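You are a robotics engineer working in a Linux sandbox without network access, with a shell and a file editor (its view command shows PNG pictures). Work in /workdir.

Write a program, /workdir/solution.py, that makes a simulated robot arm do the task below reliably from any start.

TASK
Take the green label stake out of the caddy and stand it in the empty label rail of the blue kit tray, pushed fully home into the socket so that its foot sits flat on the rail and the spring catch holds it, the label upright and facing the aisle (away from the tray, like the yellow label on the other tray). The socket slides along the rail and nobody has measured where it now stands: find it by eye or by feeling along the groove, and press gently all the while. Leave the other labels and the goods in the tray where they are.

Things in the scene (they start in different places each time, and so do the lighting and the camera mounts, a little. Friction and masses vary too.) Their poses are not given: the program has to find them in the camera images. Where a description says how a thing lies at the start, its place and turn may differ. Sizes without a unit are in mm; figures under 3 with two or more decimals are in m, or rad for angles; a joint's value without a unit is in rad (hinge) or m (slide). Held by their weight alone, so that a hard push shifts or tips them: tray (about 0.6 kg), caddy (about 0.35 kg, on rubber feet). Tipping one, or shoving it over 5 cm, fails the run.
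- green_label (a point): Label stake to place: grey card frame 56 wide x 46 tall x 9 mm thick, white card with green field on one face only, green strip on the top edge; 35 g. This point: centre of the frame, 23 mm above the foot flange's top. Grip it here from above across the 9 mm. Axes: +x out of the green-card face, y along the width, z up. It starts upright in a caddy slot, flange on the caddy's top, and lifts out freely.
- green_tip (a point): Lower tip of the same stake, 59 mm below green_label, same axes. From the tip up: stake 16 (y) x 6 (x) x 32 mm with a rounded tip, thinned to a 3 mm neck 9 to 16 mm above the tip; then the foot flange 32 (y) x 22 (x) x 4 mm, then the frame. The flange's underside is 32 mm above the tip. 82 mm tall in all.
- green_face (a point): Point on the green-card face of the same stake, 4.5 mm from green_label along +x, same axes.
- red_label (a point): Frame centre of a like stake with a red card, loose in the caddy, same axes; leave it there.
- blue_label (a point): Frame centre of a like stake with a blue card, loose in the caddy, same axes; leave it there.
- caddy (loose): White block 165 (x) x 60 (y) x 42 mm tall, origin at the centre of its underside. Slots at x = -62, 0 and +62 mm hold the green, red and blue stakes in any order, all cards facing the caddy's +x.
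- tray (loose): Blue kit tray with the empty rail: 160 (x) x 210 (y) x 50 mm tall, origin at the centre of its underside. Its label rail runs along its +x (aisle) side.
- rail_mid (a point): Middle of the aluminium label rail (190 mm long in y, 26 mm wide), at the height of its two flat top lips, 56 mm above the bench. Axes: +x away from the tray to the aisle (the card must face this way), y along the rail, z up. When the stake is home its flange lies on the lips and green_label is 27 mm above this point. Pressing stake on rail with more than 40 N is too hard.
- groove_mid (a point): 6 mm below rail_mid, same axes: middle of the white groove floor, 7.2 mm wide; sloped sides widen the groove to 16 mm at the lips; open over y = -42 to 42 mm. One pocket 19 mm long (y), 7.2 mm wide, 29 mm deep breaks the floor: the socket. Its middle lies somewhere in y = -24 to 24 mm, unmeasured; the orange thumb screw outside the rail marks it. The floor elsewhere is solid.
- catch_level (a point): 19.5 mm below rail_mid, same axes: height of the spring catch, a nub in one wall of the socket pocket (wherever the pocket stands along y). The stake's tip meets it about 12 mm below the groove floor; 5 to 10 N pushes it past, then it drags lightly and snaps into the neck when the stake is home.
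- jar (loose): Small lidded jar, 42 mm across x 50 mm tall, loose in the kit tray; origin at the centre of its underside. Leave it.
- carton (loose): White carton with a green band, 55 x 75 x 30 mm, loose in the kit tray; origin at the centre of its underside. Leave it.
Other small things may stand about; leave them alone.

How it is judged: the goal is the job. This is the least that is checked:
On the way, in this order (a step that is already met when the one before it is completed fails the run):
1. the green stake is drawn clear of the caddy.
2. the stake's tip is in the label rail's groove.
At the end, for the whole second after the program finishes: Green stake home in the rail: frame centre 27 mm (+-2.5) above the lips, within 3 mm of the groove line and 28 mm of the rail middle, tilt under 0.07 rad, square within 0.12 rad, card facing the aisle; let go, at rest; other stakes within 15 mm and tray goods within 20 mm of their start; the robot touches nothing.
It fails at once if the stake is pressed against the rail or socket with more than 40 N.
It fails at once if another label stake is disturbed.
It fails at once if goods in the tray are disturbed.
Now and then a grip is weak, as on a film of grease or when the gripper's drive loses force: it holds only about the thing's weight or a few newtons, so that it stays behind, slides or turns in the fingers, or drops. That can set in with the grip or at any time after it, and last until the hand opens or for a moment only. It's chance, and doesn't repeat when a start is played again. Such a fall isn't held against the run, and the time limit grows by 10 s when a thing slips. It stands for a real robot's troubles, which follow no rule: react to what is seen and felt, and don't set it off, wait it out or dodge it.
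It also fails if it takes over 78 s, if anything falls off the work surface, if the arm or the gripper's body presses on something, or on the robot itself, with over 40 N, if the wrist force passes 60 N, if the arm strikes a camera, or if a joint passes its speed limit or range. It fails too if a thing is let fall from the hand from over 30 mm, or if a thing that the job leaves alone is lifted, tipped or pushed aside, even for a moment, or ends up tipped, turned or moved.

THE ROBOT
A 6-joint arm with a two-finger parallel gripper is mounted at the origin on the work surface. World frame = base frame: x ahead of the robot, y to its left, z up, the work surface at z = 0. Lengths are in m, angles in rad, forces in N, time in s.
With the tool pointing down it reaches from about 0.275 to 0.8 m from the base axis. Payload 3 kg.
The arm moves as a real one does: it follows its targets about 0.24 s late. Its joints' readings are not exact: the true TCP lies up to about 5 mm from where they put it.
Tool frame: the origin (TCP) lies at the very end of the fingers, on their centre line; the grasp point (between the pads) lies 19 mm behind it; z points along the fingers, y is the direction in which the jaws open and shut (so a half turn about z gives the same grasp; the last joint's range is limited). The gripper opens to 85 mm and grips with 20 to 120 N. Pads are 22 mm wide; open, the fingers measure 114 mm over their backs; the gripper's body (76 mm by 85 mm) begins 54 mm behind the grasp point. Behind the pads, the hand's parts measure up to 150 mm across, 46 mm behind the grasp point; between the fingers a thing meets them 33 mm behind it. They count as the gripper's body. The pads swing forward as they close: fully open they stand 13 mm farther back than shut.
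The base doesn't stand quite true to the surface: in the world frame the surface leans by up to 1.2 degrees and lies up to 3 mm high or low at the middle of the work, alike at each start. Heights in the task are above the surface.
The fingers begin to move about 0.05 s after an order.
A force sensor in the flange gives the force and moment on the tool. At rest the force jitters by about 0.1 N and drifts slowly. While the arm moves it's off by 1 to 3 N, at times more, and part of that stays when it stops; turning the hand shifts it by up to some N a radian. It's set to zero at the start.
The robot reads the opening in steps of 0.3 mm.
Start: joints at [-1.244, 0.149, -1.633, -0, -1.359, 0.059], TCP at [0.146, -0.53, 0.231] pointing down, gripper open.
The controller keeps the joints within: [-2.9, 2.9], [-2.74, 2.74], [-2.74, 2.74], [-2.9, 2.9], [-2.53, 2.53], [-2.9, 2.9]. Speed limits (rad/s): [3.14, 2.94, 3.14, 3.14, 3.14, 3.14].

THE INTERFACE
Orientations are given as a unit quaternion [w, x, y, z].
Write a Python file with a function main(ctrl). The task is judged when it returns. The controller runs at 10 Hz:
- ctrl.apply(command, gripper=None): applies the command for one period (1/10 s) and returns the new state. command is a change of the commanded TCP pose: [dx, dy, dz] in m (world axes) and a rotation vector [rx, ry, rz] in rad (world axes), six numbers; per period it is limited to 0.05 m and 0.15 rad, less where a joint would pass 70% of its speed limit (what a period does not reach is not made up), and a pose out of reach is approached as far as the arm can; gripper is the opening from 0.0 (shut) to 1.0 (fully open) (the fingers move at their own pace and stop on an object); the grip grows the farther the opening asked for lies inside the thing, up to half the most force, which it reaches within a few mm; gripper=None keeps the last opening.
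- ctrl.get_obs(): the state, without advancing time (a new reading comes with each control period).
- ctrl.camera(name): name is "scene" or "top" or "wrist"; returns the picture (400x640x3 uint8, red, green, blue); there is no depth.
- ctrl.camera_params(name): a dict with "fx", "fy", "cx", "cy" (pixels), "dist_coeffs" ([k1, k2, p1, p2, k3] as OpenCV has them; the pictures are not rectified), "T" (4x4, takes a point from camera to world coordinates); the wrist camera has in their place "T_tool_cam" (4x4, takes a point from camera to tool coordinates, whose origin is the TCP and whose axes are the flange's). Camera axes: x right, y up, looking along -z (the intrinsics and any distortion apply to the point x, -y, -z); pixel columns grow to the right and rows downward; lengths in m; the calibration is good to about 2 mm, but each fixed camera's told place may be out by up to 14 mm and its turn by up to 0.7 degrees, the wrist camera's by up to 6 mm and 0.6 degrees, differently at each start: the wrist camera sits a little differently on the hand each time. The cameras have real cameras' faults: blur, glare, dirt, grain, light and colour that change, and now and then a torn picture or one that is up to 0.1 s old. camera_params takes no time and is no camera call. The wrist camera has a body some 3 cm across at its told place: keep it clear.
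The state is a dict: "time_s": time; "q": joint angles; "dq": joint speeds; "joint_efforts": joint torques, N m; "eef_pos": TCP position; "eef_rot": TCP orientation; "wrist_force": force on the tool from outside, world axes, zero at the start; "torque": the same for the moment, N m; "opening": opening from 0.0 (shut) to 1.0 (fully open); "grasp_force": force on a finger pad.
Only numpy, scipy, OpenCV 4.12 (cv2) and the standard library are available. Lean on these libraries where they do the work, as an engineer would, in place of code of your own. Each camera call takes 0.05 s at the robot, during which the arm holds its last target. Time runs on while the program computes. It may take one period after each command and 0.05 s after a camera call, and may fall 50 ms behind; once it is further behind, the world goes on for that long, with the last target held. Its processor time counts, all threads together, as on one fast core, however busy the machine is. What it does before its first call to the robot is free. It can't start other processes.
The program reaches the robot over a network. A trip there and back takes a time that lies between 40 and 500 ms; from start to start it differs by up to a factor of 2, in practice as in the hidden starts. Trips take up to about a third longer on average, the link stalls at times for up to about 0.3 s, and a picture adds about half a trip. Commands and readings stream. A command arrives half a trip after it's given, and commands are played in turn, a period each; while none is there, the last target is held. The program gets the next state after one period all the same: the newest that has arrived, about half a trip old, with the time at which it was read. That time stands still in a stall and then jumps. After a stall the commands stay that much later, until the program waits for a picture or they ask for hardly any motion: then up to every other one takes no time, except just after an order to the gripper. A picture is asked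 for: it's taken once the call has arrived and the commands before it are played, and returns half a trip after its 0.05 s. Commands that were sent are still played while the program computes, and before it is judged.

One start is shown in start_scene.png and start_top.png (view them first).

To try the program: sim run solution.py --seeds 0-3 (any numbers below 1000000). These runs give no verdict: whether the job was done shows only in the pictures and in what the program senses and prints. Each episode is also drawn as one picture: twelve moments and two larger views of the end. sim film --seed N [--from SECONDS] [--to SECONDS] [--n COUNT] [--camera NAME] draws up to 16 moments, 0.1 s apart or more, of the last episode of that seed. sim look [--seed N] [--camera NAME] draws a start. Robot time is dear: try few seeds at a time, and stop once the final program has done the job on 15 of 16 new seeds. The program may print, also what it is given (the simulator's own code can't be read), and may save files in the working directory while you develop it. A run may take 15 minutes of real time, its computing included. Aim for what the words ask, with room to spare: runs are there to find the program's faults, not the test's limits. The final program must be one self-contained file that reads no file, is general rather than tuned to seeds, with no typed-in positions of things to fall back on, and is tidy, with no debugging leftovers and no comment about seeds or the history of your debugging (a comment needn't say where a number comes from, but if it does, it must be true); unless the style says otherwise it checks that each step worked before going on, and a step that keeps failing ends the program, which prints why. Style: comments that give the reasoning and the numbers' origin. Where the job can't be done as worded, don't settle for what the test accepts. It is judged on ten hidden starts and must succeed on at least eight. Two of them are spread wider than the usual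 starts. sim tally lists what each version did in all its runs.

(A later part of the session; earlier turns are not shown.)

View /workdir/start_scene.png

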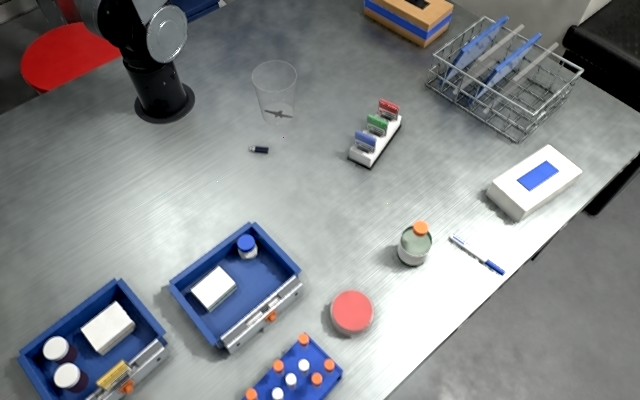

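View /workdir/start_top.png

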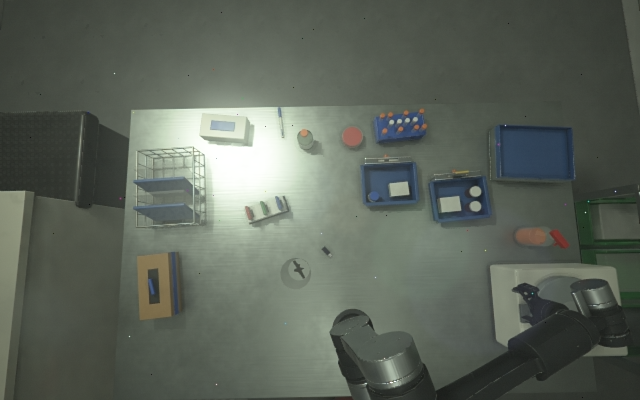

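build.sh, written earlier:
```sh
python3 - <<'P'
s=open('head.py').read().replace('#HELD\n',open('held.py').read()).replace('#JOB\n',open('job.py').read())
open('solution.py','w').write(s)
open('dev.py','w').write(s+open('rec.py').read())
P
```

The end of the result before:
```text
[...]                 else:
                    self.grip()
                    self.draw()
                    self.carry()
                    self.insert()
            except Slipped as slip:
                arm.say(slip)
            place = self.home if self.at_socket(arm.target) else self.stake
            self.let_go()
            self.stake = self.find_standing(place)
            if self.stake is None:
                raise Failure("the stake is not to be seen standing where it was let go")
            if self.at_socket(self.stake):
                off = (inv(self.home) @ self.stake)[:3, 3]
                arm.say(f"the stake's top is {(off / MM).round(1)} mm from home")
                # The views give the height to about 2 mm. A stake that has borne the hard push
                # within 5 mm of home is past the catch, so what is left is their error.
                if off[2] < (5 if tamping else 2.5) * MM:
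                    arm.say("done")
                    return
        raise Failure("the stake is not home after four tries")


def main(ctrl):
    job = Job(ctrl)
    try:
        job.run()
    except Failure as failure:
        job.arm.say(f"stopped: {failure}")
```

```bash
cd /workdir; python3 - <<'E'
import pickle,cv2,numpy as np,glob
D=pickle.load(open('d/r_22914808.pkl','rb'))
for d,g,o in D['log']:
    if 17<o['time_s']<35.5 and o['opening']*85<25: print('%.2f'%o['time_s'],g,'%.2f %.0f'%(o['opening']*85,o['grasp_force']),o['wrist_force'].round(1),round(o['eef_pos'][2]*1e3,1))
for f in sorted(glob.glob('d/r_*')):
    D=pickle.load(open(f,'rb')); F=[(o['time_s'],o['grasp_force']) for d,g,o in D['log'] if o['opening']*85<9.5]
    if F: print(f[4:-4],[(round(t-F[0][0],1),round(x)) for t,x in F if x<55][:12])
E
```

```text
17.29 0.0 9.39 0 [0.6 2.7 0.6] 50.0
17.39 0.0 8.38 60 [-0.5  0.7  4.6] 50.1
17.50 0.0 8.38 59 [-0.3  0.9  3.5] 50.0
17.59 0.0 8.88 10 [ 0.2  1.2 -0. ] 50.0
17.69 0.0 8.88 1 [0.1 0.9 0.1] 50.0
17.80 0.0 8.88 1 [-0.1  0.6  0.3] 49.9
17.90 0.3529411764705882 8.88 1 [0.1 0.7 0.1] 49.9
18.00 0.3529411764705882 9.14 0 [0.2 0.9 0.4] 50.0
18.09 0.3529411764705882 22.08 0 [0.2 1.  0.5] 49.9
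21.40 0.0 15.48 0 [-0.1  1.1  0.5] 49.9
21.50 0.0 8.38 59 [-2.1  2.   4.1] 49.9
21.59 0.0 8.38 60 [-2.2  2.4  4.6] 49.9
21.70 0.0 8.38 43 [-0.7  1.8  1.8] 49.9
21.80 0.3529411764705882 8.88 11 [-0.1  1.2  0.5] 49.9
21.88 0.3529411764705882 8.88 10 [-0.1  1.4  0.4] 49.9
21.99 0.3529411764705882 22.08 0 [-0.2  1.   0.8] 49.9
25.30 0.0 15.48 0 [-0.1  1.   0.3] 49.9
25.39 0.0 8.38 60 [-1.5 -1.2  7.3] 50.0
25.50 0.0 8.38 60 [-1.4 -1.4  7.9] 50.0
25.58 0.0 8.38 59 [-0.6 -1.4  6.2] 49.9
25.93 None 8.88 4 [0.1 0.7 0.4] 49.9
26.02 None 8.88 4 [-0.3  0.8  0.5] 49.9
26.13 None 8.88 4 [-0.   0.8  0.3] 49.9
26.23 None 8.12 62 [0.  0.7 3.7] 49.9
26.33 None 8.12 61 [ 0.3  1.7 -1.3] 50.7
26.43 None 8.12 61 [ 1.2  1.9 -2.3] 54.8
26.52 None 8.12 62 [-1.   0.6 -0.4] 60.2
26.63 None 8.12 62 [-0.5  0.7  0.1] 66.4
26.73 None 8.12 62 [-0.3  0.5 -0.8] 69.4
26.82 None 8.12 62 [-0.6  1.  -1.1] 70.4
27.11 None 8.12 62 [-0.8 -0.7 -2. ] 71.2
27.20 None 8.12 62 [-0.8 -0.4 -1.9] 71.3
27.29 None 8.12 62 [-0.8 -0.1 -1.8] 71.4
27.41 None 8.12 62 [-1.6 -1.1 -1.7] 71.3
27.49 None 8.12 62 [-1.9 -2.1  4. ] 70.8
27.61 None 8.12 62 [-1.8 -1.8  3.7] 66.1
27.71 None 8.12 62 [-0.2  1.3  0. ] 60.5
27.80 None 8.12 62 [-0.   1.2 -0. ] 56.4
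27.89 None 8.12 62 [-0.2  1.2  0.2] 54.5
28.01 0.3529411764705882 8.12 62 [0.4 2.1 1. ] 53.7
28.10 0.3529411764705882 15.23 0 [0.4 1.3 0.7] 53.5
34.08 0.0 18.02 0 [-0.1  0.9 -0.1] 49.2
34.19 0.0 8.38 60 [-0.4  0.1  4.1] 49.2
34.28 0.0 8.38 60 [-0.4  0.5  4.4] 49.1
34.39 0.0 8.38 60 [-0.6  0.4  4.7] 49.1
34.71 None 8.38 60 [-0.6  0.4  4.6] 49.2
34.83 None 8.38 60 [-0.5  0.5  4.5] 49.2
34.91 None 8.38 60 [-0.5  0.4  4.5] 49.2
35.02 None 8.38 60 [-0.   0.8  4. ] 49.1
35.12 None 8.38 59 [ 0.3  2.3 -1.4] 49.6
35.22 None 8.38 59 [ 0.9  1.9 -1.4] 53.5
35.32 None 8.38 59 [ 0.1  1.6 -0.6] 59.2
35.42 None 8.38 59 [-0.1  1.2 -0.6] 65.1
35.49 None 8.38 59 [-0.   0.9 -0.7] 67.9
22673454 []
22702946 []
22702980 []
22703033 []
22703220 []
22706512 []
22706636 [(0.9, 14)]
22734552 []
22734805 []
22735132 []
22735236 []
22741182 []
22753601 [(0.0, 0)]
22759788 [(0.2, 36), (0.5, 25), (0.6, 25), (0.7, 25), (0.8, 25), (0.9, 25)]
22759935 []
22760234 []
22760513 []
22765814 [(0.0, 0)]
22766052 [(0.9, 18), (1.0, 2)]
22766251 []
22804079 []
22810167 []
22810459 []
22810461 [(0.0, 45)]
22811229 []
22816485 []
22837168 [(0.0, 45)]
22848940 []
22900148 [(0.0, 0), (3.4, 0)]
22914808 [(0.0, 0), (0.3, 10), (0.4, 1), (0.5, 1), (0.6, 1), (0.7, 0), (4.4, 43), (4.5, 11), (4.6, 10), (8.6, 4), (8.7, 4), (8.8, 4)]
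```

```bash
cd /workdir; python3 - <<'E'
import pickle,glob
from solution import *
D=pickle.load(open(sorted(glob.glob('d/e0*'))[1],'rb'))
a=cv2.resize(D['scene'][0][40:260,230:460],None,fx=4,fy=4,interpolation=cv2.INTER_CUBIC); b=cv2.resize(D['top'][0][100:320,200:430],None,fx=4,fy=4,interpolation=cv2.INTER_CUBIC)
cv2.imwrite('m1.png',cv2.convertScaleAbs(np.hstack([a,b]),alpha=1.7)[...,::-1])
E
```

View /workdir/m1.png

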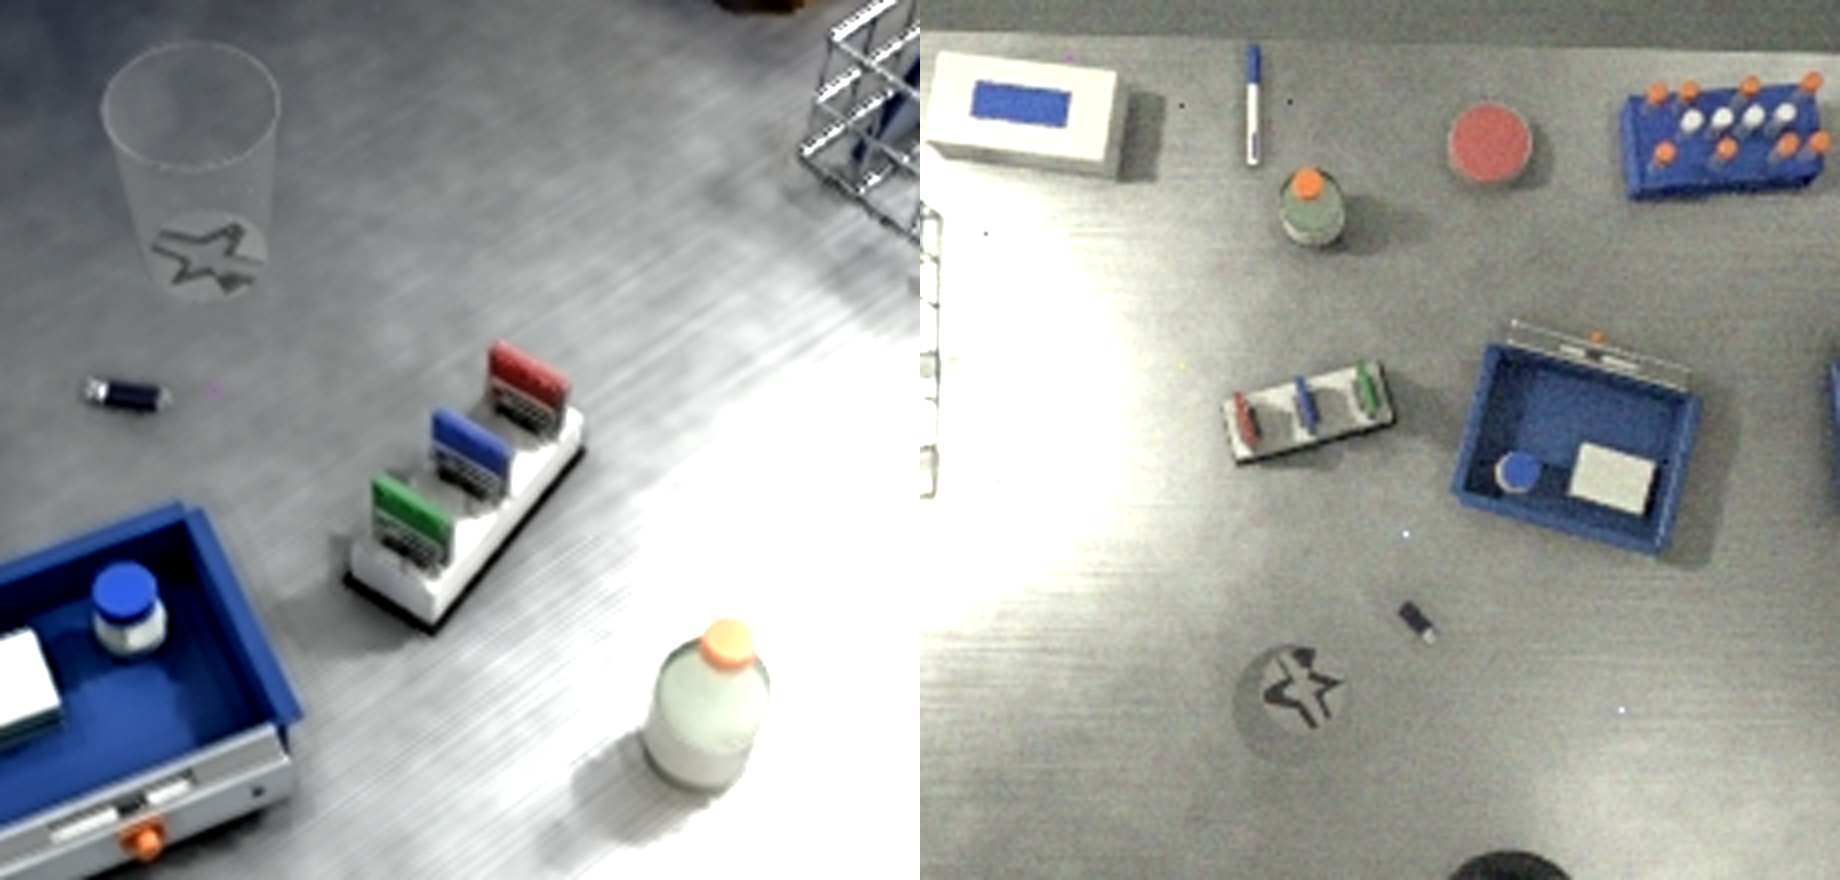

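```bash
cd /workdir; python3 - <<'E'
import pickle,glob
from solution import *
D=pickle.load(open(sorted(glob.glob('d/e0*'))[1],'rb'))
for n,a,b in (('bottle',(730,640),(1307,182)),('glass',(192,106),(1292,704))):
    a=np.array(a)/4+[230,40]; b=(np.array(b)-[920,0])/4+[200,100]
    r=least_squares(lambda P:np.r_[project(D['scene'][1],D['scene'][1]['T'],P)-a,project(D['top'][1],D['top'][1]['T'],P)-b],[.5,0,.1]); print(n,r.x,r.fun)
E
```

```text
bottle [0.74600325 0.21524818 0.14967417] [ 0.25766764 -0.04603232  0.38695735  0.30214743]
glass [0.25637972 0.21844771 0.15634258] [-0.19922163  0.01887691 -0.24310014 -0.15405982]
```

```bash
cd /workdir; python3 - <<'E'
s=open('job.py').read()
def rep(a,b):
    global s
    assert a in s,a
    s=s.replace(a,b)
rep('''        return [self.arm.eye_over(stake, yaw, 0.18, ahead=ahead) for ahead in (55 * MM, -5 * MM)]''','''        return [self.arm.eye_over(stake, yaw, VIEW_DISTANCE, ahead=ahead) for ahead in (55 * MM, -15 * MM)]''')
rep("Two tool poses 60 mm apart","Two tool poses 70 mm apart")
rep('arm.eye_over(rough, yaw, 0.19), hop=0.04)','arm.eye_over(rough, yaw, VIEW_DISTANCE, ahead=-10 * MM),\n                       hop=0.04)')
rep("yaw, 0.185, pitch=-0.4)","yaw, VIEW_DISTANCE, pitch=-0.4)")
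rep('''

class Job:''','''
# The tallest things about are 0.16 m high (measured). Looking at a stake from this far keeps the
# open fingers above them, and so does carrying the tip this high over the other stakes.
VIEW_DISTANCE = 0.205
CARRY_HEIGHT = 70 * MM


class Job:''')
rep('''        # The tip passes 25 mm above the other stakes, which leaves room for a slide on the way.
        if arm.move(self.tool_for_tip(self.stake, (0, 0, 25 * MM)), speed=0.2, stop=self.lost):
            arm.move(self.tool_for_tip(self.rail, (0, 0, HOVER)), stop=self.lost)
''','''        if arm.move(self.tool_for_tip(self.stake, (0, 0, CARRY_HEIGHT)), speed=0.25, stop=self.lost):
            arm.move(self.tool_for_tip(self.rail, (0, 0, HOVER)), hop=0.025, stop=self.lost)
''')
rep('''            # On the 9 mm frame the jaws read 8.4 mm (measured).
            if 6 * MM < arm.opening < 11 * MM and arm.obs["grasp_force"] > FIRM_GRIP:
''','''            # On the 9 mm frame the jaws read 8.4 mm (measured). Whether they hold shows in draw().
            if 6 * MM < arm.opening < 11 * MM:
''')
rep('''f"poor grip: {arm.opening / MM:.1f} mm, {arm.obs['grasp_force']:.0f} N"''','''f"the jaws closed to {arm.opening / MM:.1f} mm, not on the frame"''')
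rep("the jaws do not get a firm grip on the stake","the jaws do not close on the stake's frame")
rep('''    def grip(self):
''','''    def grip(self):
        """Grip the stake where it stands, and note how it sits in the fingers."""
''')
a=s.index("    def draw(self):"); b=s.index("    def carry(self)")
s=s[:a]+'''    def draw(self, strict):
        """Lift the stake part of the way; if the grip gives, set it back while the slot guides it.

        Unless strict, a grip that holds is let pass though it reads weak or has given a little.
        """
        arm, seated = self.arm, self.arm.target
        lift = 22 * MM                          # leaves 10 mm of the stake in the slot
        arm.move(shift(z=lift) @ seated, speed=0.06)
        arm.settle()
        self.check_hold()
        if self.slide > 5 * MM or (strict and (self.slide or arm.obs["grasp_force"] < FIRM_GRIP)):
            arm.move(shift(z=np.clip(self.slide + 3 * MM, 3 * MM, lift)) @ seated, speed=0.06)
            arm.settle()
            raise Slipped("the grip gave as the stake was drawn")

'''+s[b:]
rep('''        for _ in range(4):
            tamping''','''        for attempt in range(5):
            tamping''')
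rep("self.draw()\n","self.draw(strict=attempt < 2)\n")
rep("after four tries","after five tries")
rep('''        if np.cos(yaw_of(bodies["stake"] @ GRASP) - yaw) < 0:
            self.grasp = GRASP @ turn(np.pi)
        else:
            self.grasp = GRASP
''','''        half_turn = np.cos(yaw_of(bodies["stake"] @ GRASP) - yaw) < 0
        self.grasp = GRASP @ turn(np.pi) if half_turn else GRASP
''')
rep('''            sights[-1] = ("stake", view.tool, [m._replace(point=transform(flip, m.point)) for m in sights[-1][2]])
''','''            marks = [mark._replace(point=transform(flip, mark.point)) for mark in sights[-1][2]]
            sights[-1] = ("stake", view.tool, marks)
''')
rep('''        arm.move(self.tool_for_tip(self.rail, (-35 * MM if from_aisle else -70 * MM, 0, HOVER)), stop=self.lost)
''','''        inward = (35 if from_aisle else 70) * MM
        arm.move(self.tool_for_tip(self.rail, (-inward, 0, HOVER)), stop=self.lost)
''')
rep('''        # Glare can hide the strip. The grip force then has to speak alone, and every approach
        # that follows is guarded by force.
''','''        # Glare can hide the strip; the grip force then has to speak alone.
''')
rep("""        # Both stand on one bench, whose lean makes up to 12 mm between them.
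""","""        # Both stand on one bench, whose lean makes up to 12 mm over the 0.55 m between them.
""")
rep("over the 0.55 m between them","over half a metre and more")
rep("    def read_slip(self, leans=(0.0,)):\n",'    def read_slip(self, leans=(0.0,)):\n        """see_slip on a new picture, or on a second one if the first is spoilt."""\n')
rep('    def run(self):\n','    def run(self):\n        """Survey, then handle the stake and look where it stands, until that is home."""\n')
rep('''        self.slide = self.lean = 0.0    # its slip in the fingers since then
''','''        self.slide = 0.0            # how far it has slid down in the fingers since
        self.lean = 0.0             # and how far it has turned
''')
rep("        _, bodies, misfit = adjust(arm.lens, arm.mount, {\"stake\": guess}, sights, [1e-6] * 6)\n","        _, bodies, misfit = adjust(arm.lens, arm.mount, {\"stake\": guess}, sights, [1e-6] * 6)  # mount fixed\n")
rep("        told = np.array(arm.lens","        # The told mount is out by up to 6 mm and 0.6 degrees; two thirds of that is the doubt.\n        told = np.array(arm.lens")
open('job.py','w').write(s)
E
sh build.sh; python3 -m pyflakes solution.py 2>/dev/null; awk 'length>112' solution.py; sed -n '1,/^# -* the job/p' solution.py
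```

```bash
cd /workdir; sim run solution.py --seeds 100-107
```

```text
"""Move the green label stake from its caddy into the socket of the kit tray's rail.

1. The two fixed cameras give rough places (to 1-2 cm) of the caddy and the tray.
2. The wrist camera looks at socket and stake from several sides. One least-squares fit gives
   both poses and the camera's true mount, whose told place is too poor for this socket.
3. The stake is gripped, carried and pressed home under force control. The wrist camera checks
   its seat in the fingers on the way and its seat in the rail at the end.

Frames: "rail" has its origin over the socket's middle at the height of the lips, "stake" at the
middle of the card frame's top edge; the axes are those of the task. Units are m, rad, N and s.
Sizes are from the task text unless marked "measured" (in wrist pictures or force readings).
"""
from collections import namedtuple

import cv2
import numpy as np
from scipy import ndimage
from scipy.optimize import least_squares
from scipy.spatial.transform import Rotation

MM = 1e-3
LIP_HEIGHT = 56 * MM            # above the bench
FLOOR_DEPTH = 6 * MM            # groove floor below the lips
HOME_DEPTH = 32 * MM            # tip below the lips when the flange lies on them
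STAKE_LENGTH = 82 * MM
TOP_IN_CADDY = 92 * MM          # caddy 42 + flange 4 + frame 46
HALF_FRAME = 23 * MM            # from the top edge down to the card frame's centre
SLOT_PITCH = 62 * MM
STRIP_X = 1.5 * MM              # measured: the strip is 52 x 6 mm, flush with the card's side
STRIP_LENGTH, STRIP_WIDTH = 52 * MM, 6 * MM
FULL_OPENING = 85 * MM
AJAR = 30 * MM / FULL_OPENING   # 10 mm free beside the frame, fingers well clear of the next stake


class Failure(Exception):
    """A step that cannot be completed; the message says why."""


class Slipped(Exception):
    """The grip has failed; the stake has to be found and gripped again."""


# ---------------------------------------------------------------- geometry

def pose(p=(0, 0, 0), rotvec=(0, 0, 0)):
    T = np.eye(4)
    T[:3, :3] = Rotation.from_rotvec(rotvec).as_matrix()
    T[:3, 3] = p
    return T


def shift(x=0.0, y=0.0, z=0.0):
    return pose((x, y, z))


def turn(yaw):
    return pose(rotvec=(0, 0, yaw))


def pointing_down(p, yaw):
    return pose(p, (0, 0, yaw)) @ pose(rotvec=(np.pi, 0, 0))


def transform(T, points):
    return np.asarray(points, float) @ T[:3, :3].T + T[:3, 3]


def rotvec_of(T):
    return Rotation.from_matrix(T[:3, :3]).as_rotvec()


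def yaw_of(T):
    return np.arctan2(T[1, 0], T[0, 0])


def wrap(angle):
    return (angle + np.pi) % (2 * np.pi) - np.pi


inv = np.linalg.inv

# The TCP in the stake frame: 23 mm down to the grasp point and 19 mm on to the fingers' ends,
# with the jaws across the card. The ends then stand 4 mm above the flange, so a stake that slides
# in a weak grip while it is pressed is soon stopped by its flange and can still be pushed home.
GRASP = pointing_down((0, 0, -42 * MM), np.pi / 2)
FLANGE_GAP = 4 * MM
TIP = shift(z=-STAKE_LENGTH)


# ---------------------------------------------------------------- pictures

def project(lens, camera, points):
    """Pixels of world points, for a camera pose that looks along -z with y up."""
    c = transform(inv(camera), points)
    depth = np.maximum(-c[..., 2], MM)
    x, y = c[..., 0] / depth, -c[..., 1] / depth
    k1, k2, p1, p2, k3 = lens["dist_coeffs"]
    # Beyond the picture's corners the polynomial would fold far points back into view.
    corner = 1.2 * ((lens["cx"] / lens["fx"]) ** 2 + (lens["cy"] / lens["fy"]) ** 2)
    r2 = np.minimum(x * x + y * y, corner)
    radial = 1 + r2 * (k1 + r2 * (k2 + r2 * k3))
    return np.stack([lens["fx"] * (x * radial + 2 * p1 * x * y + p2 * (r2 + 2 * x * x)) + lens["cx"],
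                     lens["fy"] * (y * radial + 2 * p2 * x * y + p1 * (r2 + 2 * y * y)) + lens["cy"]], -1)


def channel(rgb, name):
    """Log brightness, or the strength of a colour as a ratio, so that exposure hardly matters."""
    r, g, b = np.moveaxis(rgb, -1, 0)
    if name == "light":
        return np.log((r + 2 * g + b) / 4 + 15)
    excess = {"green": lambda: g - np.maximum(r, b),
              "blue": lambda: b - np.maximum(r, g),
              "red": lambda: r - np.maximum(g, b) - np.abs(g - b),
              "yellow": lambda: np.minimum(r, g) - b - np.abs(r - g),
              "orange": lambda: np.minimum(r - g, 2 * (g - b)),
              "warm": lambda: r - b}[name]()
    return excess / (np.maximum(np.maximum(r, g), b) + 20)    # the 20 tames grain in the dark


class View:
    """A picture with its camera pose, read at points given in space."""

    def __init__(self, image, lens, camera, tool=None):
        self.lens, self.camera, self.tool = lens, camera, tool
        image = cv2.medianBlur(image, 3).astype(np.float32)     # removes hot and dead pixels
        # Most of any picture is the grey bench: its tint is the light's, and is divided out.
        few = image[::8, ::8].reshape(-1, 3) + 1
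        tint = few / few.mean(1, keepdims=True)
        grey = (np.ptp(tint, axis=1) < 0.3) & (few.min(1) > 40) & (few.max(1) < 240)
        if grey.sum() > 200:
            image /= np.median(tint[grey], axis=0)
        # The black arm is in every picture: most of the brightness it shows is a veil of glare.
        self.image = np.maximum(image - np.float32(0.7 * np.percentile(few.mean(1), 2)), 0)

    def pixels(self, points):
        return project(self.lens, self.camera, points)

    def shows(self, points):
        uv = self.pixels(points)
        return bool(np.all((uv > 1) & (uv < np.array(self.image.shape[1::-1]) - 2)))

    def sample(self, points, name):
        uv = self.pixels(points).astype(np.float32)
        return channel(cv2.remap(self.image, uv, None, cv2.INTER_LINEAR), name)

    def patch(self, T, xs, ys, z, name):
        """The picture redrawn on the plane at height z of frame T; rows are xs, columns ys."""
        x, y = np.meshgrid(xs, ys, indexing="ij")
        return self.sample(transform(T, np.dstack([x, y, np.full(x.shape, z)])), name)


# ---------------------------------------------------------------- rough search, fixed cameras

CELL = 4 * MM                                   # about one pixel of the top camera
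MAP_X = np.arange(0.15, 0.85, CELL)             # the map covers the arm's reach ahead of it
MAP_Y = np.arange(-0.70, 0.70, CELL)


def colour_map(views, name, z, low, high):
    """Plan of the bench at height z: 0 where the colour is under low, 1 where it is over high."""
    maps = [v.patch(np.eye(4), MAP_X, MAP_Y, z, name) for v in views]
    return np.mean([np.clip((m - low) / (high - low), 0, 1) for m in maps], axis=0)


def map_at(m, xy):
    cells = (xy - [MAP_X[0], MAP_Y[0]]) / CELL
    return ndimage.map_coordinates(m, np.moveaxis(cells, -1, 0), order=1)


def map_peaks(m, spacing, count):
    """The highest local maxima, as (cell, place)."""
    i, j = np.nonzero((m == ndimage.maximum_filter(m, round(spacing / CELL))) & (m > 0))
    return [((i[k], j[k]), np.array([MAP_X[i[k]], MAP_Y[j[k]]])) for k in np.argsort(-m[i, j])[:count]]


def find_stakes(views):
    """A green, a red and a blue spot in a row, one slot apart.

    Returns the green stake's frame (its facing still unknown) and the others' places, or None.
    """
    spots = {}
    for name in ("green", "red", "blue"):
        m = colour_map(views, name, TOP_IN_CADDY - 8 * MM, 0.04, 0.3)
        # A band-pass of a label's size drops large coloured things such as the trays.
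        spots[name] = np.maximum(cv2.GaussianBlur(m, (0, 0), 2.5) - cv2.GaussianBlur(m, (0, 0), 7), 0)
    yaws = np.radians(np.arange(0, 360, 3))
    pitch = SLOT_PITCH * np.c_[np.cos(yaws), np.sin(yaws)]
    best, found = 0.02, None
    for cell, green in map_peaks(spots["green"], 30 * MM, 8):
        for red, blue in ((1, 2), (2, 1), (1, -1)):
            score = np.cbrt(spots["green"][cell] * map_at(spots["red"], green + red * pitch)
                            * map_at(spots["blue"], green + blue * pitch))
            k = score.argmax()
            if score[k] > best:
                best = score[k]
                found = (pose((*green, TOP_IN_CADDY), (0, 0, yaws[k])),
                         {"red": green + red * pitch[k], "blue": green + blue * pitch[k]})
    return found


def find_rail(views):
    """The blue 160 x 210 mm rim with an orange screw beside it and no yellow label; or None."""
    blue = colour_map(views, "blue", 50 * MM, 0.04, 0.16).astype(np.float32)
    yellow = colour_map(views, "yellow", 95 * MM, 0.06, 0.18)
    orange = colour_map(views, "orange", 40 * MM, 0.05, 0.2)
    span = np.arange(-42, 43) * CELL
    grid = np.dstack(np.meshgrid(span, span, indexing="ij"))
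    yaws = np.radians(np.arange(0, 180, 5))
    scores = []
    for yaw in yaws:
        outside = (np.abs(grid @ turn(yaw)[:2, :2]) - [78 * MM, 105 * MM]).max(-1)
        rim, around = (outside > -20 * MM) & (outside < 0), (outside > 4 * MM) & (outside < 24 * MM)
        scores.append(cv2.filter2D(blue, -1, rim / rim.sum() - around / around.sum(),
                                   borderType=cv2.BORDER_CONSTANT))
    scores = np.array(scores)
    beside = np.dstack(np.meshgrid(np.arange(70, 135, 4), np.arange(-60, 61, 4))) * MM
    best, found = 0.0, None
    for (i, j), centre in map_peaks(scores.max(0), 120 * MM, 5):
        fit = scores[:, i, j]
        # Only the two kit trays come near the best fit; racks and other blue things do not.
        if fit.max() < max(0.6 * scores.max(), 0.12):
            continue
        # In cells, a screw covers about 20 and the other tray's label about 50 (measured).
        label = map_at(yellow, centre + grid[np.linalg.norm(grid, axis=-1) < 150 * MM]).sum()
        for yaw in yaws[fit.argmax()] + np.array([0, np.pi]):
            screw = map_at(orange, centre + beside @ turn(yaw)[:2, :2].T).sum()
            score = fit.max() ** 2 * min(screw, 8) / (8 + label)
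            if score > best:
                # The rail's middle lies 100 mm from the centre of the blue (measured).
                best, found = score, pose((*centre, LIP_HEIGHT), (0, 0, yaw)) @ shift(x=100 * MM)
    return found


# ---------------------------------------------------------------- fine measurement, wrist camera

# A bar is a band of known width across one axis (0: x, 1: y) of a body, lighter or more coloured
# (sign +1) or darker (-1) than its surroundings. Blur and glare move both its edges alike, so
# its middle is found to about 0.1 mm. Its width may be off by the slack.
Bar = namedtuple("Bar", "centre axis width length channel sign slack", defaults=[1.2 * MM])
# A mark says: this point of the body is seen on the line through this pixel, across this normal.
Mark = namedtuple("Mark", "point pixel normal")


def find_bar(view, T, bar, reach):
    """Look for the bar within reach of where the body pose T puts it; a Mark or None."""
    step, margin = 0.2 * MM, 8
    across, along = np.eye(3)[bar.axis], np.eye(3)[1 - bar.axis]
    half, play, slack = (round(size / step) for size in (bar.width / 2, reach, bar.slack))
    middle = half + play + slack + margin
    s = np.arange(-middle, middle + 1) * step
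    points = bar.centre + s[:, None, None] * across + np.linspace(-0.5, 0.5, 7)[:, None] * bar.length * along
    if not view.shows(transform(T, points[[0, -1], 3])):
        return None
    profile = view.sample(transform(T, points), bar.channel).mean(1)
    slope = bar.sign * ndimage.gaussian_filter1d(profile, max(2.5, slack / 6), order=1) * MM / step
    rise, fall = (np.maximum(ndimage.maximum_filter1d(d, slack + 1), 0) for d in (slope, -slope))
    centres = np.arange(middle - play, middle + play + 1)
    score = np.sqrt(rise[centres - half] * fall[centres + half])
    if score.max() < 0.015:                     # in fair light bars show 0.04 to 0.3 (measured)
        return None
    centre, edges = centres[score.argmax()], []
    for i, d in ((centre - half, slope), (centre + half, -slope)):
        i += d[i - slack:i + slack + 1].argmax() - slack
        weight = np.maximum(d[i - 5:i + 6] - 0.6 * d[i], 0)
        edges.append(weight @ s[i - 5:i + 6] / weight.sum())
    seen = bar.centre + across * np.mean(edges)
    pixel, other = view.pixels(transform(T, [seen, seen + along * MM]))
    du, dv = (other - pixel) / np.linalg.norm(other - pixel)
    return Mark(bar.centre, pixel, np.array([-dv, du]))


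def mark_errors(lens, camera, T, marks):
    points, pixels, normals = map(np.array, zip(*marks))
    return ((project(lens, camera, transform(T, points)) - pixels) * normals).sum(1)


def fit_bars(view, T, bars):
    """Slide and turn T in its plane onto the bars; (pose, marks), or None if they do not fit."""
    def placed(v):
        return T @ pose((v[0] * MM, v[1] * MM, 0), (0, 0, v[2] / 100))

    def enough(found):
        return len(found) >= len(bars) / 2 and len({bar.axis for bar, _ in found}) == 2

    for reach in (3 * MM, 1.5 * MM):
        found = [(bar, mark) for bar in bars if (mark := find_bar(view, T, bar, reach))]
        if not enough(found):
            return None
        marks = [mark for _, mark in found]
        fit = least_squares(lambda v: np.r_[mark_errors(view.lens, view.camera, placed(v), marks), v / 50],
                            np.zeros(3), loss="cauchy")
        T = placed(fit.x)
    good = [(bar, mark) for (bar, mark), error in zip(found, fit.fun) if abs(error) < 1.2]      # pixels
    return (T, [mark for _, mark in good]) if enough(good) else None


def see_rail(view, guess):
    """Measure the rail, starting from a guess good to about 4 cm and 12 degrees.

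    Two cues place it crosswise, as glare can wash out either: the tray's blue ends at the rail's
    inner edge, and the two lips are lighter than what lies beside them.
    """
    xs, ys = np.arange(-55, 56) * MM, np.arange(-70, 71, 4) * MM
    yaws = np.radians(np.arange(-12, 12.1, 1.5))
    blue, light = (np.array([view.patch(guess @ turn(yaw), xs, ys, 0, name).mean(1) for yaw in yaws])
                   for name in ("blue", "light"))
    edge = np.roll(-ndimage.gaussian_filter1d(blue, 1, order=1), 13, axis=1)
    ridge = np.maximum(-ndimage.gaussian_filter1d(light, 2, order=2), 0)
    lips = np.sqrt(np.roll(ridge, 10, axis=1) * np.roll(ridge, -10, axis=1))
    starts = [guess]
    for cue in (edge, lips):
        k, i = np.unravel_index(cue[:, 13:-13].argmax(), cue[:, 13:-13].shape)
        starts.append(guess @ turn(yaws[k]) @ shift(x=xs[13 + i]))
    fits = [fit for T in starts if (fit := fit_rail(view, T))]
    return max(fits, key=lambda fit: len(fit[1]), default=None)


def fit_rail(view, T):
    """Measure the rail from a pose that is right to 3 mm across it."""
    ys = np.arange(-70, 71) * MM
    # Along the rail: the screw's knob (measured: 14 mm across, 23 mm out, 16 mm down).
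    orange = view.patch(T, np.arange(20, 31) * MM, ys, -16 * MM, "orange").mean(0)
    orange = ndimage.gaussian_filter1d(orange, 4) - ndimage.gaussian_filter1d(orange, 12)
    if orange.max() > 0.01:                     # else the guess has to be near enough as it is
        T = T @ shift(y=ys[orange.argmax()])
    # The rail's middle is that of the white floor, which is lighter than the slopes beside it.
    floor = view.patch(T, np.arange(-2, 3) * MM, ys, -FLOOR_DEPTH, "light").mean(0)
    slopes = view.patch(T, np.array([-6, 6]) * MM, ys, -FLOOR_DEPTH / 2, "light").mean(0)
    white = np.where(np.abs(ys) < 10.5 * MM, 0.1, np.clip(floor - slopes, 0, 0.15))
    allowed = np.abs(ys) < 24.5 * MM
    mid = ys[allowed][np.convolve(white, np.ones(81), "same")[allowed].argmax()]
    bars = [Bar(np.array([0, y, -FLOOR_DEPTH]), 0, 7.2 * MM, 8 * MM, "light", 1)
            for y in mid + np.arange(-33, 34, 11) * MM if abs(y) > 14 * MM]
    # Beyond the groove a darker filler lies between the lips: a long base for the rail's yaw.
    bars += [Bar(np.array([0, mid + y * MM, 0]), 0, 16 * MM, 10 * MM, "light", -1)
             for y in (-82, -68, -54, 54, 68, 82)]
    bars += [Bar(np.array([0, 0, -FLOOR_DEPTH]), 1, 19 * MM, 4 * MM, "light", -1),
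             Bar(np.array([23, 0, -16]) * MM, 1, 14 * MM, 4 * MM, "warm", 1)]
    return fit_bars(view, T, bars)


def see_stake(view, guess):
    """Measure a standing stake by its strip, from a guess good to about 25 mm and 18 degrees."""
    xs, ys = np.arange(-32, 33) * MM, np.arange(-60, 61) * MM
    strip = np.zeros((15, 61), np.float32)
    strip[4:11, 4:57] = 1
    strip = strip / strip.sum() - (1 - strip) / (1 - strip).sum()
    best, T = 0.03, None
    for yaw in np.radians(np.arange(-18, 18.1, 3)):
        green = np.clip(view.patch(guess @ turn(yaw), xs, ys, 0, "green"), 0, 0.3).astype(np.float32)
        _, score, _, (j, i) = cv2.minMaxLoc(cv2.matchTemplate(green, strip, cv2.TM_CCORR))
        if score > best:
            best, T = score, guess @ turn(yaw) @ shift(xs[i + 7] - STRIP_X, ys[j + 30])
    if T is None:
        return None
    bars = [Bar(np.array([STRIP_X, y * MM, 0]), 0, STRIP_WIDTH, 8 * MM, "green", 1)
            for y in (-20, -10, 0, 10, 20)]
    # The wide slack allows for a stake that stands higher than guessed and so looks longer.
    bars += [Bar(np.array([STRIP_X + x * MM, 0, 0]), 1, STRIP_LENGTH, 2.5 * MM, "green", 1, 5 * MM)
             for x in (-1, 1)]
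    return fit_bars(view, T, bars)


def cards_face_x(view, stake, rough, others):
    """Whether the cards face +x of the stake frame, from a view straight above the green stake.

    That view shows one face of each neighbour: a card with its coloured field, or a grey back.
    """
    y, z = np.meshgrid(np.arange(-16, 17, 4) * MM, np.arange(-20, -5, 2) * MM)
    vote = 0.0
    for name, place in others.items():
        slots = np.round((place - rough[:2, 3]) @ stake[:2, 0] / SLOT_PITCH)
        side = -np.sign(slots)
        face = np.dstack([np.full(y.shape, slots * SLOT_PITCH + side * 4.5 * MM), y, z])
        colour = np.median(view.sample(transform(stake, face), name))
        vote += side * np.clip(colour - 0.06, -0.06, 0.1)
    return vote > 0


def adjust(lens, mount, bodies, sights, mount_doubt):
    """Bundle adjustment of the camera mount and the body poses to sights (name, tool, marks).

    Turning the hand between views shows the mount's sideways error, tilting it the error in
    height. Every unknown is scaled by how far it may be off, which also serves as its prior.
    Returns the mount, the poses and the distance by which the worst view disagrees.
    """
    names = list(bodies)
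    # These views hardly show a body's lean, and the bench's (under 0.02) is within the socket's
    # play, so the bodies are held near upright.
    body_doubt = [50 * MM, 50 * MM, 15 * MM, 0.002, 0.005, 0.5]
    doubt = np.r_[mount_doubt, np.tile(body_doubt, len(names)),
                  np.full(2 * len(sights), 0.2 * MM)]               # the arm's play in each view

    def unpack(x):
        x = x * doubt
        steps = [pose(v[:3], v[3:]) for v in x[:6 + 6 * len(names)].reshape(-1, 6)]
        return (mount @ steps[0], {n: bodies[n] @ step for n, step in zip(names, steps[1:])},
                x[6 + 6 * len(names):].reshape(-1, 2))

    def errors(x):
        M, poses, play = unpack(x)
        e = np.concatenate([mark_errors(lens, shift(*xy) @ tool @ M, poses[name], marks)
                            for (name, tool, marks), xy in zip(sights, play)]) / 0.3    # pixel noise
        return np.r_[e / (1 + (e / 2) ** 2) ** 0.25, x]             # a stray mark pulls only weakly

    fit = least_squares(errors, np.zeros(len(doubt)), ftol=1e-4, max_nfev=25)
    M, poses, play = unpack(fit.x)
    return M, poses, np.abs(play).max()


def slipped(slide, lean):
    """A slip between the pads, in the stake frame: a slide down, a turn about the frame's centre."""
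    return pose((0, 0, -HALF_FRAME - slide), (lean, 0, 0)) @ shift(z=HALF_FRAME)


def see_slip(view, stake, leans=(0.0,)):
    """The slide and lean by which the gripped stake is off the given pose, or None if unseen.

    The strip's end nearer the camera stays in sight beside the fingers and moves over a pixel for
    each mm of slide. To tell a lean from a slide takes the frame's lower corner as well, which
    shows only against the blue of the tray.
    """
    near = np.sign(transform(inv(stake), view.camera[:3, 3])[1])
    slides, leans = np.meshgrid(np.arange(-12, 42, 0.25) * MM, leans, indexing="ij")
    cos, sin = np.cos(leans).reshape(-1, 1), np.sin(leans).reshape(-1, 1)

    def step(name, xs, y, z):
        """The rise of a colour outwards across an edge at (y, z) from the frame's centre."""
        x, dy = (a.ravel() for a in np.meshgrid(xs, np.array([0.4, 1.0, 1.6]) * MM))
        sides = []
        for ys in (near * (y + dy), near * (y - dy)):
            points = np.broadcast_arrays(x, cos * ys - sin * z,
                                         sin * ys + cos * z - HALF_FRAME - slides.reshape(-1, 1))
            sides.append(view.sample(transform(stake, np.stack(points, -1)), name).mean(1))
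        return ndimage.gaussian_filter1d((sides[0] - sides[1]).reshape(slides.shape), 2, axis=0)

    score = -step("green", STRIP_X + np.array([-1.5, 0, 1.5]) * MM, STRIP_LENGTH / 2, HALF_FRAME)
    if leans.shape[1] > 1:
        corner = step("blue", np.array([-3, -1, 1]) * MM, 28 * MM, -HALF_FRAME)
        score = np.sqrt(np.maximum(score, 0) * np.where(corner > 0.05, corner, 0))
    best = np.unravel_index(score.argmax(), score.shape)
    return (slides[best], leans[best]) if score[best] > 0.04 else None


# ---------------------------------------------------------------- the arm

class Arm:
    """Keeps the commanded TCP pose, since the controller takes only changes of it."""

    def __init__(self, ctrl):
        self.ctrl = ctrl
        self.obs = ctrl.get_obs()
        self.target = self.tool
        self.lens = ctrl.camera_params("wrist")
        self.mount = np.array(self.lens["T_tool_cam"])
        self.weakest = 0.0          # the least grip force read since it was last reset

    @property
    def tool(self):
        return pose(self.obs["eef_pos"], Rotation.from_quat(self.obs["eef_rot"], scalar_first=True).as_rotvec())

    @property
    def opening(self):
        return self.obs["opening"] * FULL_OPENING

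    def say(self, text):
        print(f"{self.obs['time_s']:5.1f} s  {text}")

    def step(self, target=None, gripper=None):
        target = self.target if target is None else target
        change = np.r_[target[:3, 3] - self.target[:3, 3], rotvec_of(target @ inv(self.target))]
        self.obs, self.target = self.ctrl.apply(change, gripper), target
        self.weakest = min(self.weakest, self.obs["grasp_force"])

    def move(self, goal, speed=0.35, gripper=None, hop=0.0, stop=None):
        """Move smoothly along a line, arched by hop. Returns False if stop() ended the move."""
        start = self.target
        travel = goal[:3, 3] - start[:3, 3]
        # The last joint is at mid-range with the tool's x pointing away from the base. Counting
        # the yaw from there turns the hand the way round that stays within the joint's range.
        bearings = [np.arctan2(T[1, 3], T[0, 3]) for T in (start, goal)]
        swing = np.diff([b + wrap(yaw_of(T) - b) for T, b in zip((start, goal), bearings)])[0]
        tilt = rotvec_of(inv(start) @ turn(-swing) @ goal)
        # The S-curve peaks at 1.5 times its mean speed; 1.35 rad/s is under the controller's cap.
        seconds = 1.5 * max((np.linalg.norm(travel) + 2 * hop) / speed,
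                            np.hypot(swing, 1.5 * np.linalg.norm(tilt)) / 1.35, 0.25)
        for u in np.linspace(0, 1, int(np.ceil(10 * seconds)) + 1)[1:]:
            u = u * u * (3 - 2 * u)
            target = turn(u * swing) @ start @ pose(rotvec=u * tilt)
            target[:3, 3] = start[:3, 3] + u * travel + [0, 0, hop * np.sin(np.pi * u)]
            self.step(target, gripper)
            if stop and stop():
                return False
        return True

    def miss(self, goal):
        """The distance to a pose, a turn counting as the way it moves the card's side edge."""
        off = inv(goal) @ self.tool
        return max(np.linalg.norm(off[:3, 3]), 28 * MM * np.linalg.norm(rotvec_of(off)))

    def settle(self, within=3 * MM):
        """Wait for the arm, which lags its target, to come to rest; returns whether it is there."""
        for i in range(25):
            self.step()
            there = self.miss(self.target) < within
            # Standing still short of the target may only mean a slow creep or late readings.
            if np.abs(self.obs["dq"]).max() < 0.02 and i >= (2 if there else 14):
                break
        return there

    def go(self, goal, within=12 * MM, **how):
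        """Move to a pose in free space, come to rest and check that the arm is there."""
        self.move(goal, **how)
        for tries_left in (2, 1, 0):
            if self.settle(min(within, 3 * MM)) or self.miss(goal) < within:
                return
            if tries_left:
                # Friction holds the joints against moves of up to about 10 mm (measured), so a
                # small correction would do nothing: count from where the arm is, take a run-up.
                self.target = self.tool
                self.move(shift(15 * MM, 15 * MM, 25 * MM) @ goal)
                self.move(goal, speed=0.1)
        raise Failure(f"the arm does not reach {goal[:3, 3].round(3)}")

    def set_jaws(self, opening):
        """Open or shut the jaws and wait until they stand still."""
        readings = []
        for _ in range(15):
            self.step(gripper=opening)
            readings.append(self.opening)
            if len(readings) >= 6 and np.ptp(readings[-3:]) < 0.4 * MM:
                return

    def look(self):
        image = self.ctrl.camera("wrist")
        self.obs = self.ctrl.get_obs()
        return View(image, self.lens, self.tool @ self.mount, self.tool)

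    def look_fixed(self):
        views = []
        for name in ("scene", "top"):
            lens = self.ctrl.camera_params(name)
            views.append(View(self.ctrl.camera(name), lens, np.array(lens["T"])))
        return views

    def eye_over(self, body, yaw, distance, pitch=0.0, ahead=0.0):
        """The tool pose with the camera back from the body along tool z, and ahead along tool x."""
        eye = pointing_down(body[:3, 3], yaw) @ pose(rotvec=(0, pitch, 0)) @ shift(x=ahead, z=-distance)
        return eye @ pose(-self.mount[:3, 3])


# ---------------------------------------------------------------- the job
```

```text
seed 100: ran (44.0 s, 0.33 s of it while the program computed)
  peaks (forces smoothed over 0.04 s; joint_speed as a share of its limit): {'wrist_N': 12.21, 'joint_speed': 0.42}
  printed:
     15.6 s  socket at [ 0.6292 -0.1026  0.0615], yaw -0.278; stake at [0.3559 0.3937 0.0934], yaw -1.316; misfit 0.17 mm
     38.4 s  pressed the tip to -31.6 mm with 11.6 N
     42.6 s  the stake's top is [ 0.8 -0.6 -1.7] mm from home
     42.6 s  done
seed 101: ran (43.76 s, 0.3 s of it while the program computed)
  peaks (forces smoothed over 0.04 s; joint_speed as a share of its limit): {'wrist_N': 12.47, 'joint_speed': 0.42}
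  printed:
     15.7 s  socket at [ 0.6815 -0.1732  0.0616], yaw 0.051; stake at [0.4199 0.2834 0.0941], yaw -1.315; misfit 0.09 mm
     38.5 s  pressed the tip to -31.4 mm with 11.7 N
     42.4 s  the stake's top is [ 0.4 -0.5 -2.1] mm from home
     42.4 s  done
seed 102: ran (42.47 s, 0.28 s of it while the program computed)
  peaks (forces smoothed over 0.04 s; joint_speed as a share of its limit): {'wrist_N': 14.63, 'joint_speed': 0.42}
  printed:
     14.5 s  socket at [ 0.5032 -0.2004  0.0624], yaw -0.127; stake at [0.3482 0.2846 0.0939], yaw -1.008; misfit 0.18 mm
     37.0 s  pressed the tip to -31.8 mm with 12.5 N
     41.1 s  the stake's top is [ 0.9 -0.2 -1. ] mm from home
     41.1 s  done
seed 103: ran (44.42 s, 0.3 s of it while the program computed)
  peaks (forces smoothed over 0.04 s; joint_speed as a share of its limit): {'wrist_N': 12.34, 'joint_speed': 0.53}
  printed:
     15.4 s  socket at [ 0.6119 -0.1019  0.0611], yaw 0.207; stake at [0.5244 0.1119 0.0941], yaw -2.171; misfit 0.33 mm
     39.0 s  pressed the tip to -33.1 mm with 11.6 N
     43.0 s  the stake's top is [ 1.1  0.4 -0.8] mm from home
     43.0 s  done
seed 104: ran (43.69 s, 0.48 s of it while the program computed)
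  peaks (forces smoothed over 0.04 s; joint_speed as a share of its limit): {'wrist_N': 13.14, 'joint_speed': 0.45}
  printed:
     14.1 s  socket at [ 0.5928 -0.1729  0.0639], yaw -0.232; stake at [0.5048 0.2265 0.0944], yaw -1.357; misfit 0.11 mm
     21.5 s  the stake has slid 4.5 mm in the fingers
     24.9 s  the stake has slid 4.5 mm in the fingers
     38.4 s  pressed the tip to -34.4 mm with 11.8 N
     38.7 s  the stake has slid 4.5 mm in the fingers
     42.4 s  the stake's top is [ 1.  -0.2 -3. ] mm from home
     42.4 s  done
seed 105: ran (40.96 s, 0.28 s of it while the program computed)
  peaks (forces smoothed over 0.04 s; joint_speed as a share of its limit): {'wrist_N': 13.65, 'joint_speed': 0.55}
  printed:
     14.6 s  socket at [ 0.5366 -0.1166  0.0611], yaw -0.002; stake at [0.4844 0.1884 0.0946], yaw -1.579; misfit 0.30 mm
     35.6 s  pressed the tip to -31.6 mm with 11.6 N
     39.6 s  the stake's top is [ 1.  -0.2 -0.3] mm from home
     39.6 s  done
seed 106: ran (41.61 s, 0.29 s of it while the program computed)
  peaks (forces smoothed over 0.04 s; joint_speed as a share of its limit): {'wrist_N': 12.42, 'joint_speed': 0.52}
  printed:
     14.6 s  socket at [ 0.6787 -0.1052  0.0606], yaw -0.026; stake at [0.5343 0.2545 0.0934], yaw -1.572; misfit 0.31 mm
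     36.4 s  pressed the tip to -31.9 mm with 11.3 N
     40.3 s  the stake's top is [ 1.2 -0.2 -0.8] mm from home
     40.3 s  done
seed 107: ran (41.54 s, 0.35 s of it while the program computed)
  peaks (forces smoothed over 0.04 s; joint_speed as a share of its limit): {'wrist_N': 14.13, 'joint_speed': 0.52}
  printed:
     14.7 s  socket at [ 0.5261 -0.2011  0.0619], yaw 0.140; stake at [0.4545 0.3198 0.0928], yaw -1.635; misfit 0.06 mm
     36.1 s  pressed the tip to -31.7 mm with 12.1 N
     40.2 s  the stake's top is [ 0.9  0.2 -0.2] mm from home
     40.2 s  done
seed 100 drawn, picture: /workdir/pics/film_44_100.png
seed 101 drawn, picture: /workdir/pics/film_44_101.png
seed 102 drawn, picture: /workdir/pics/film_44_102.png
seed 103 drawn, picture: /workdir/pics/film_44_103.png
seed 104 drawn, picture: /workdir/pics/film_44_104.png
seed 105 drawn, picture: /workdir/pics/film_44_105.png
seed 106 drawn, picture: /workdir/pics/film_44_106.png
seed 107 drawn, picture: /workdir/pics/film_44_107.png
8 run
```

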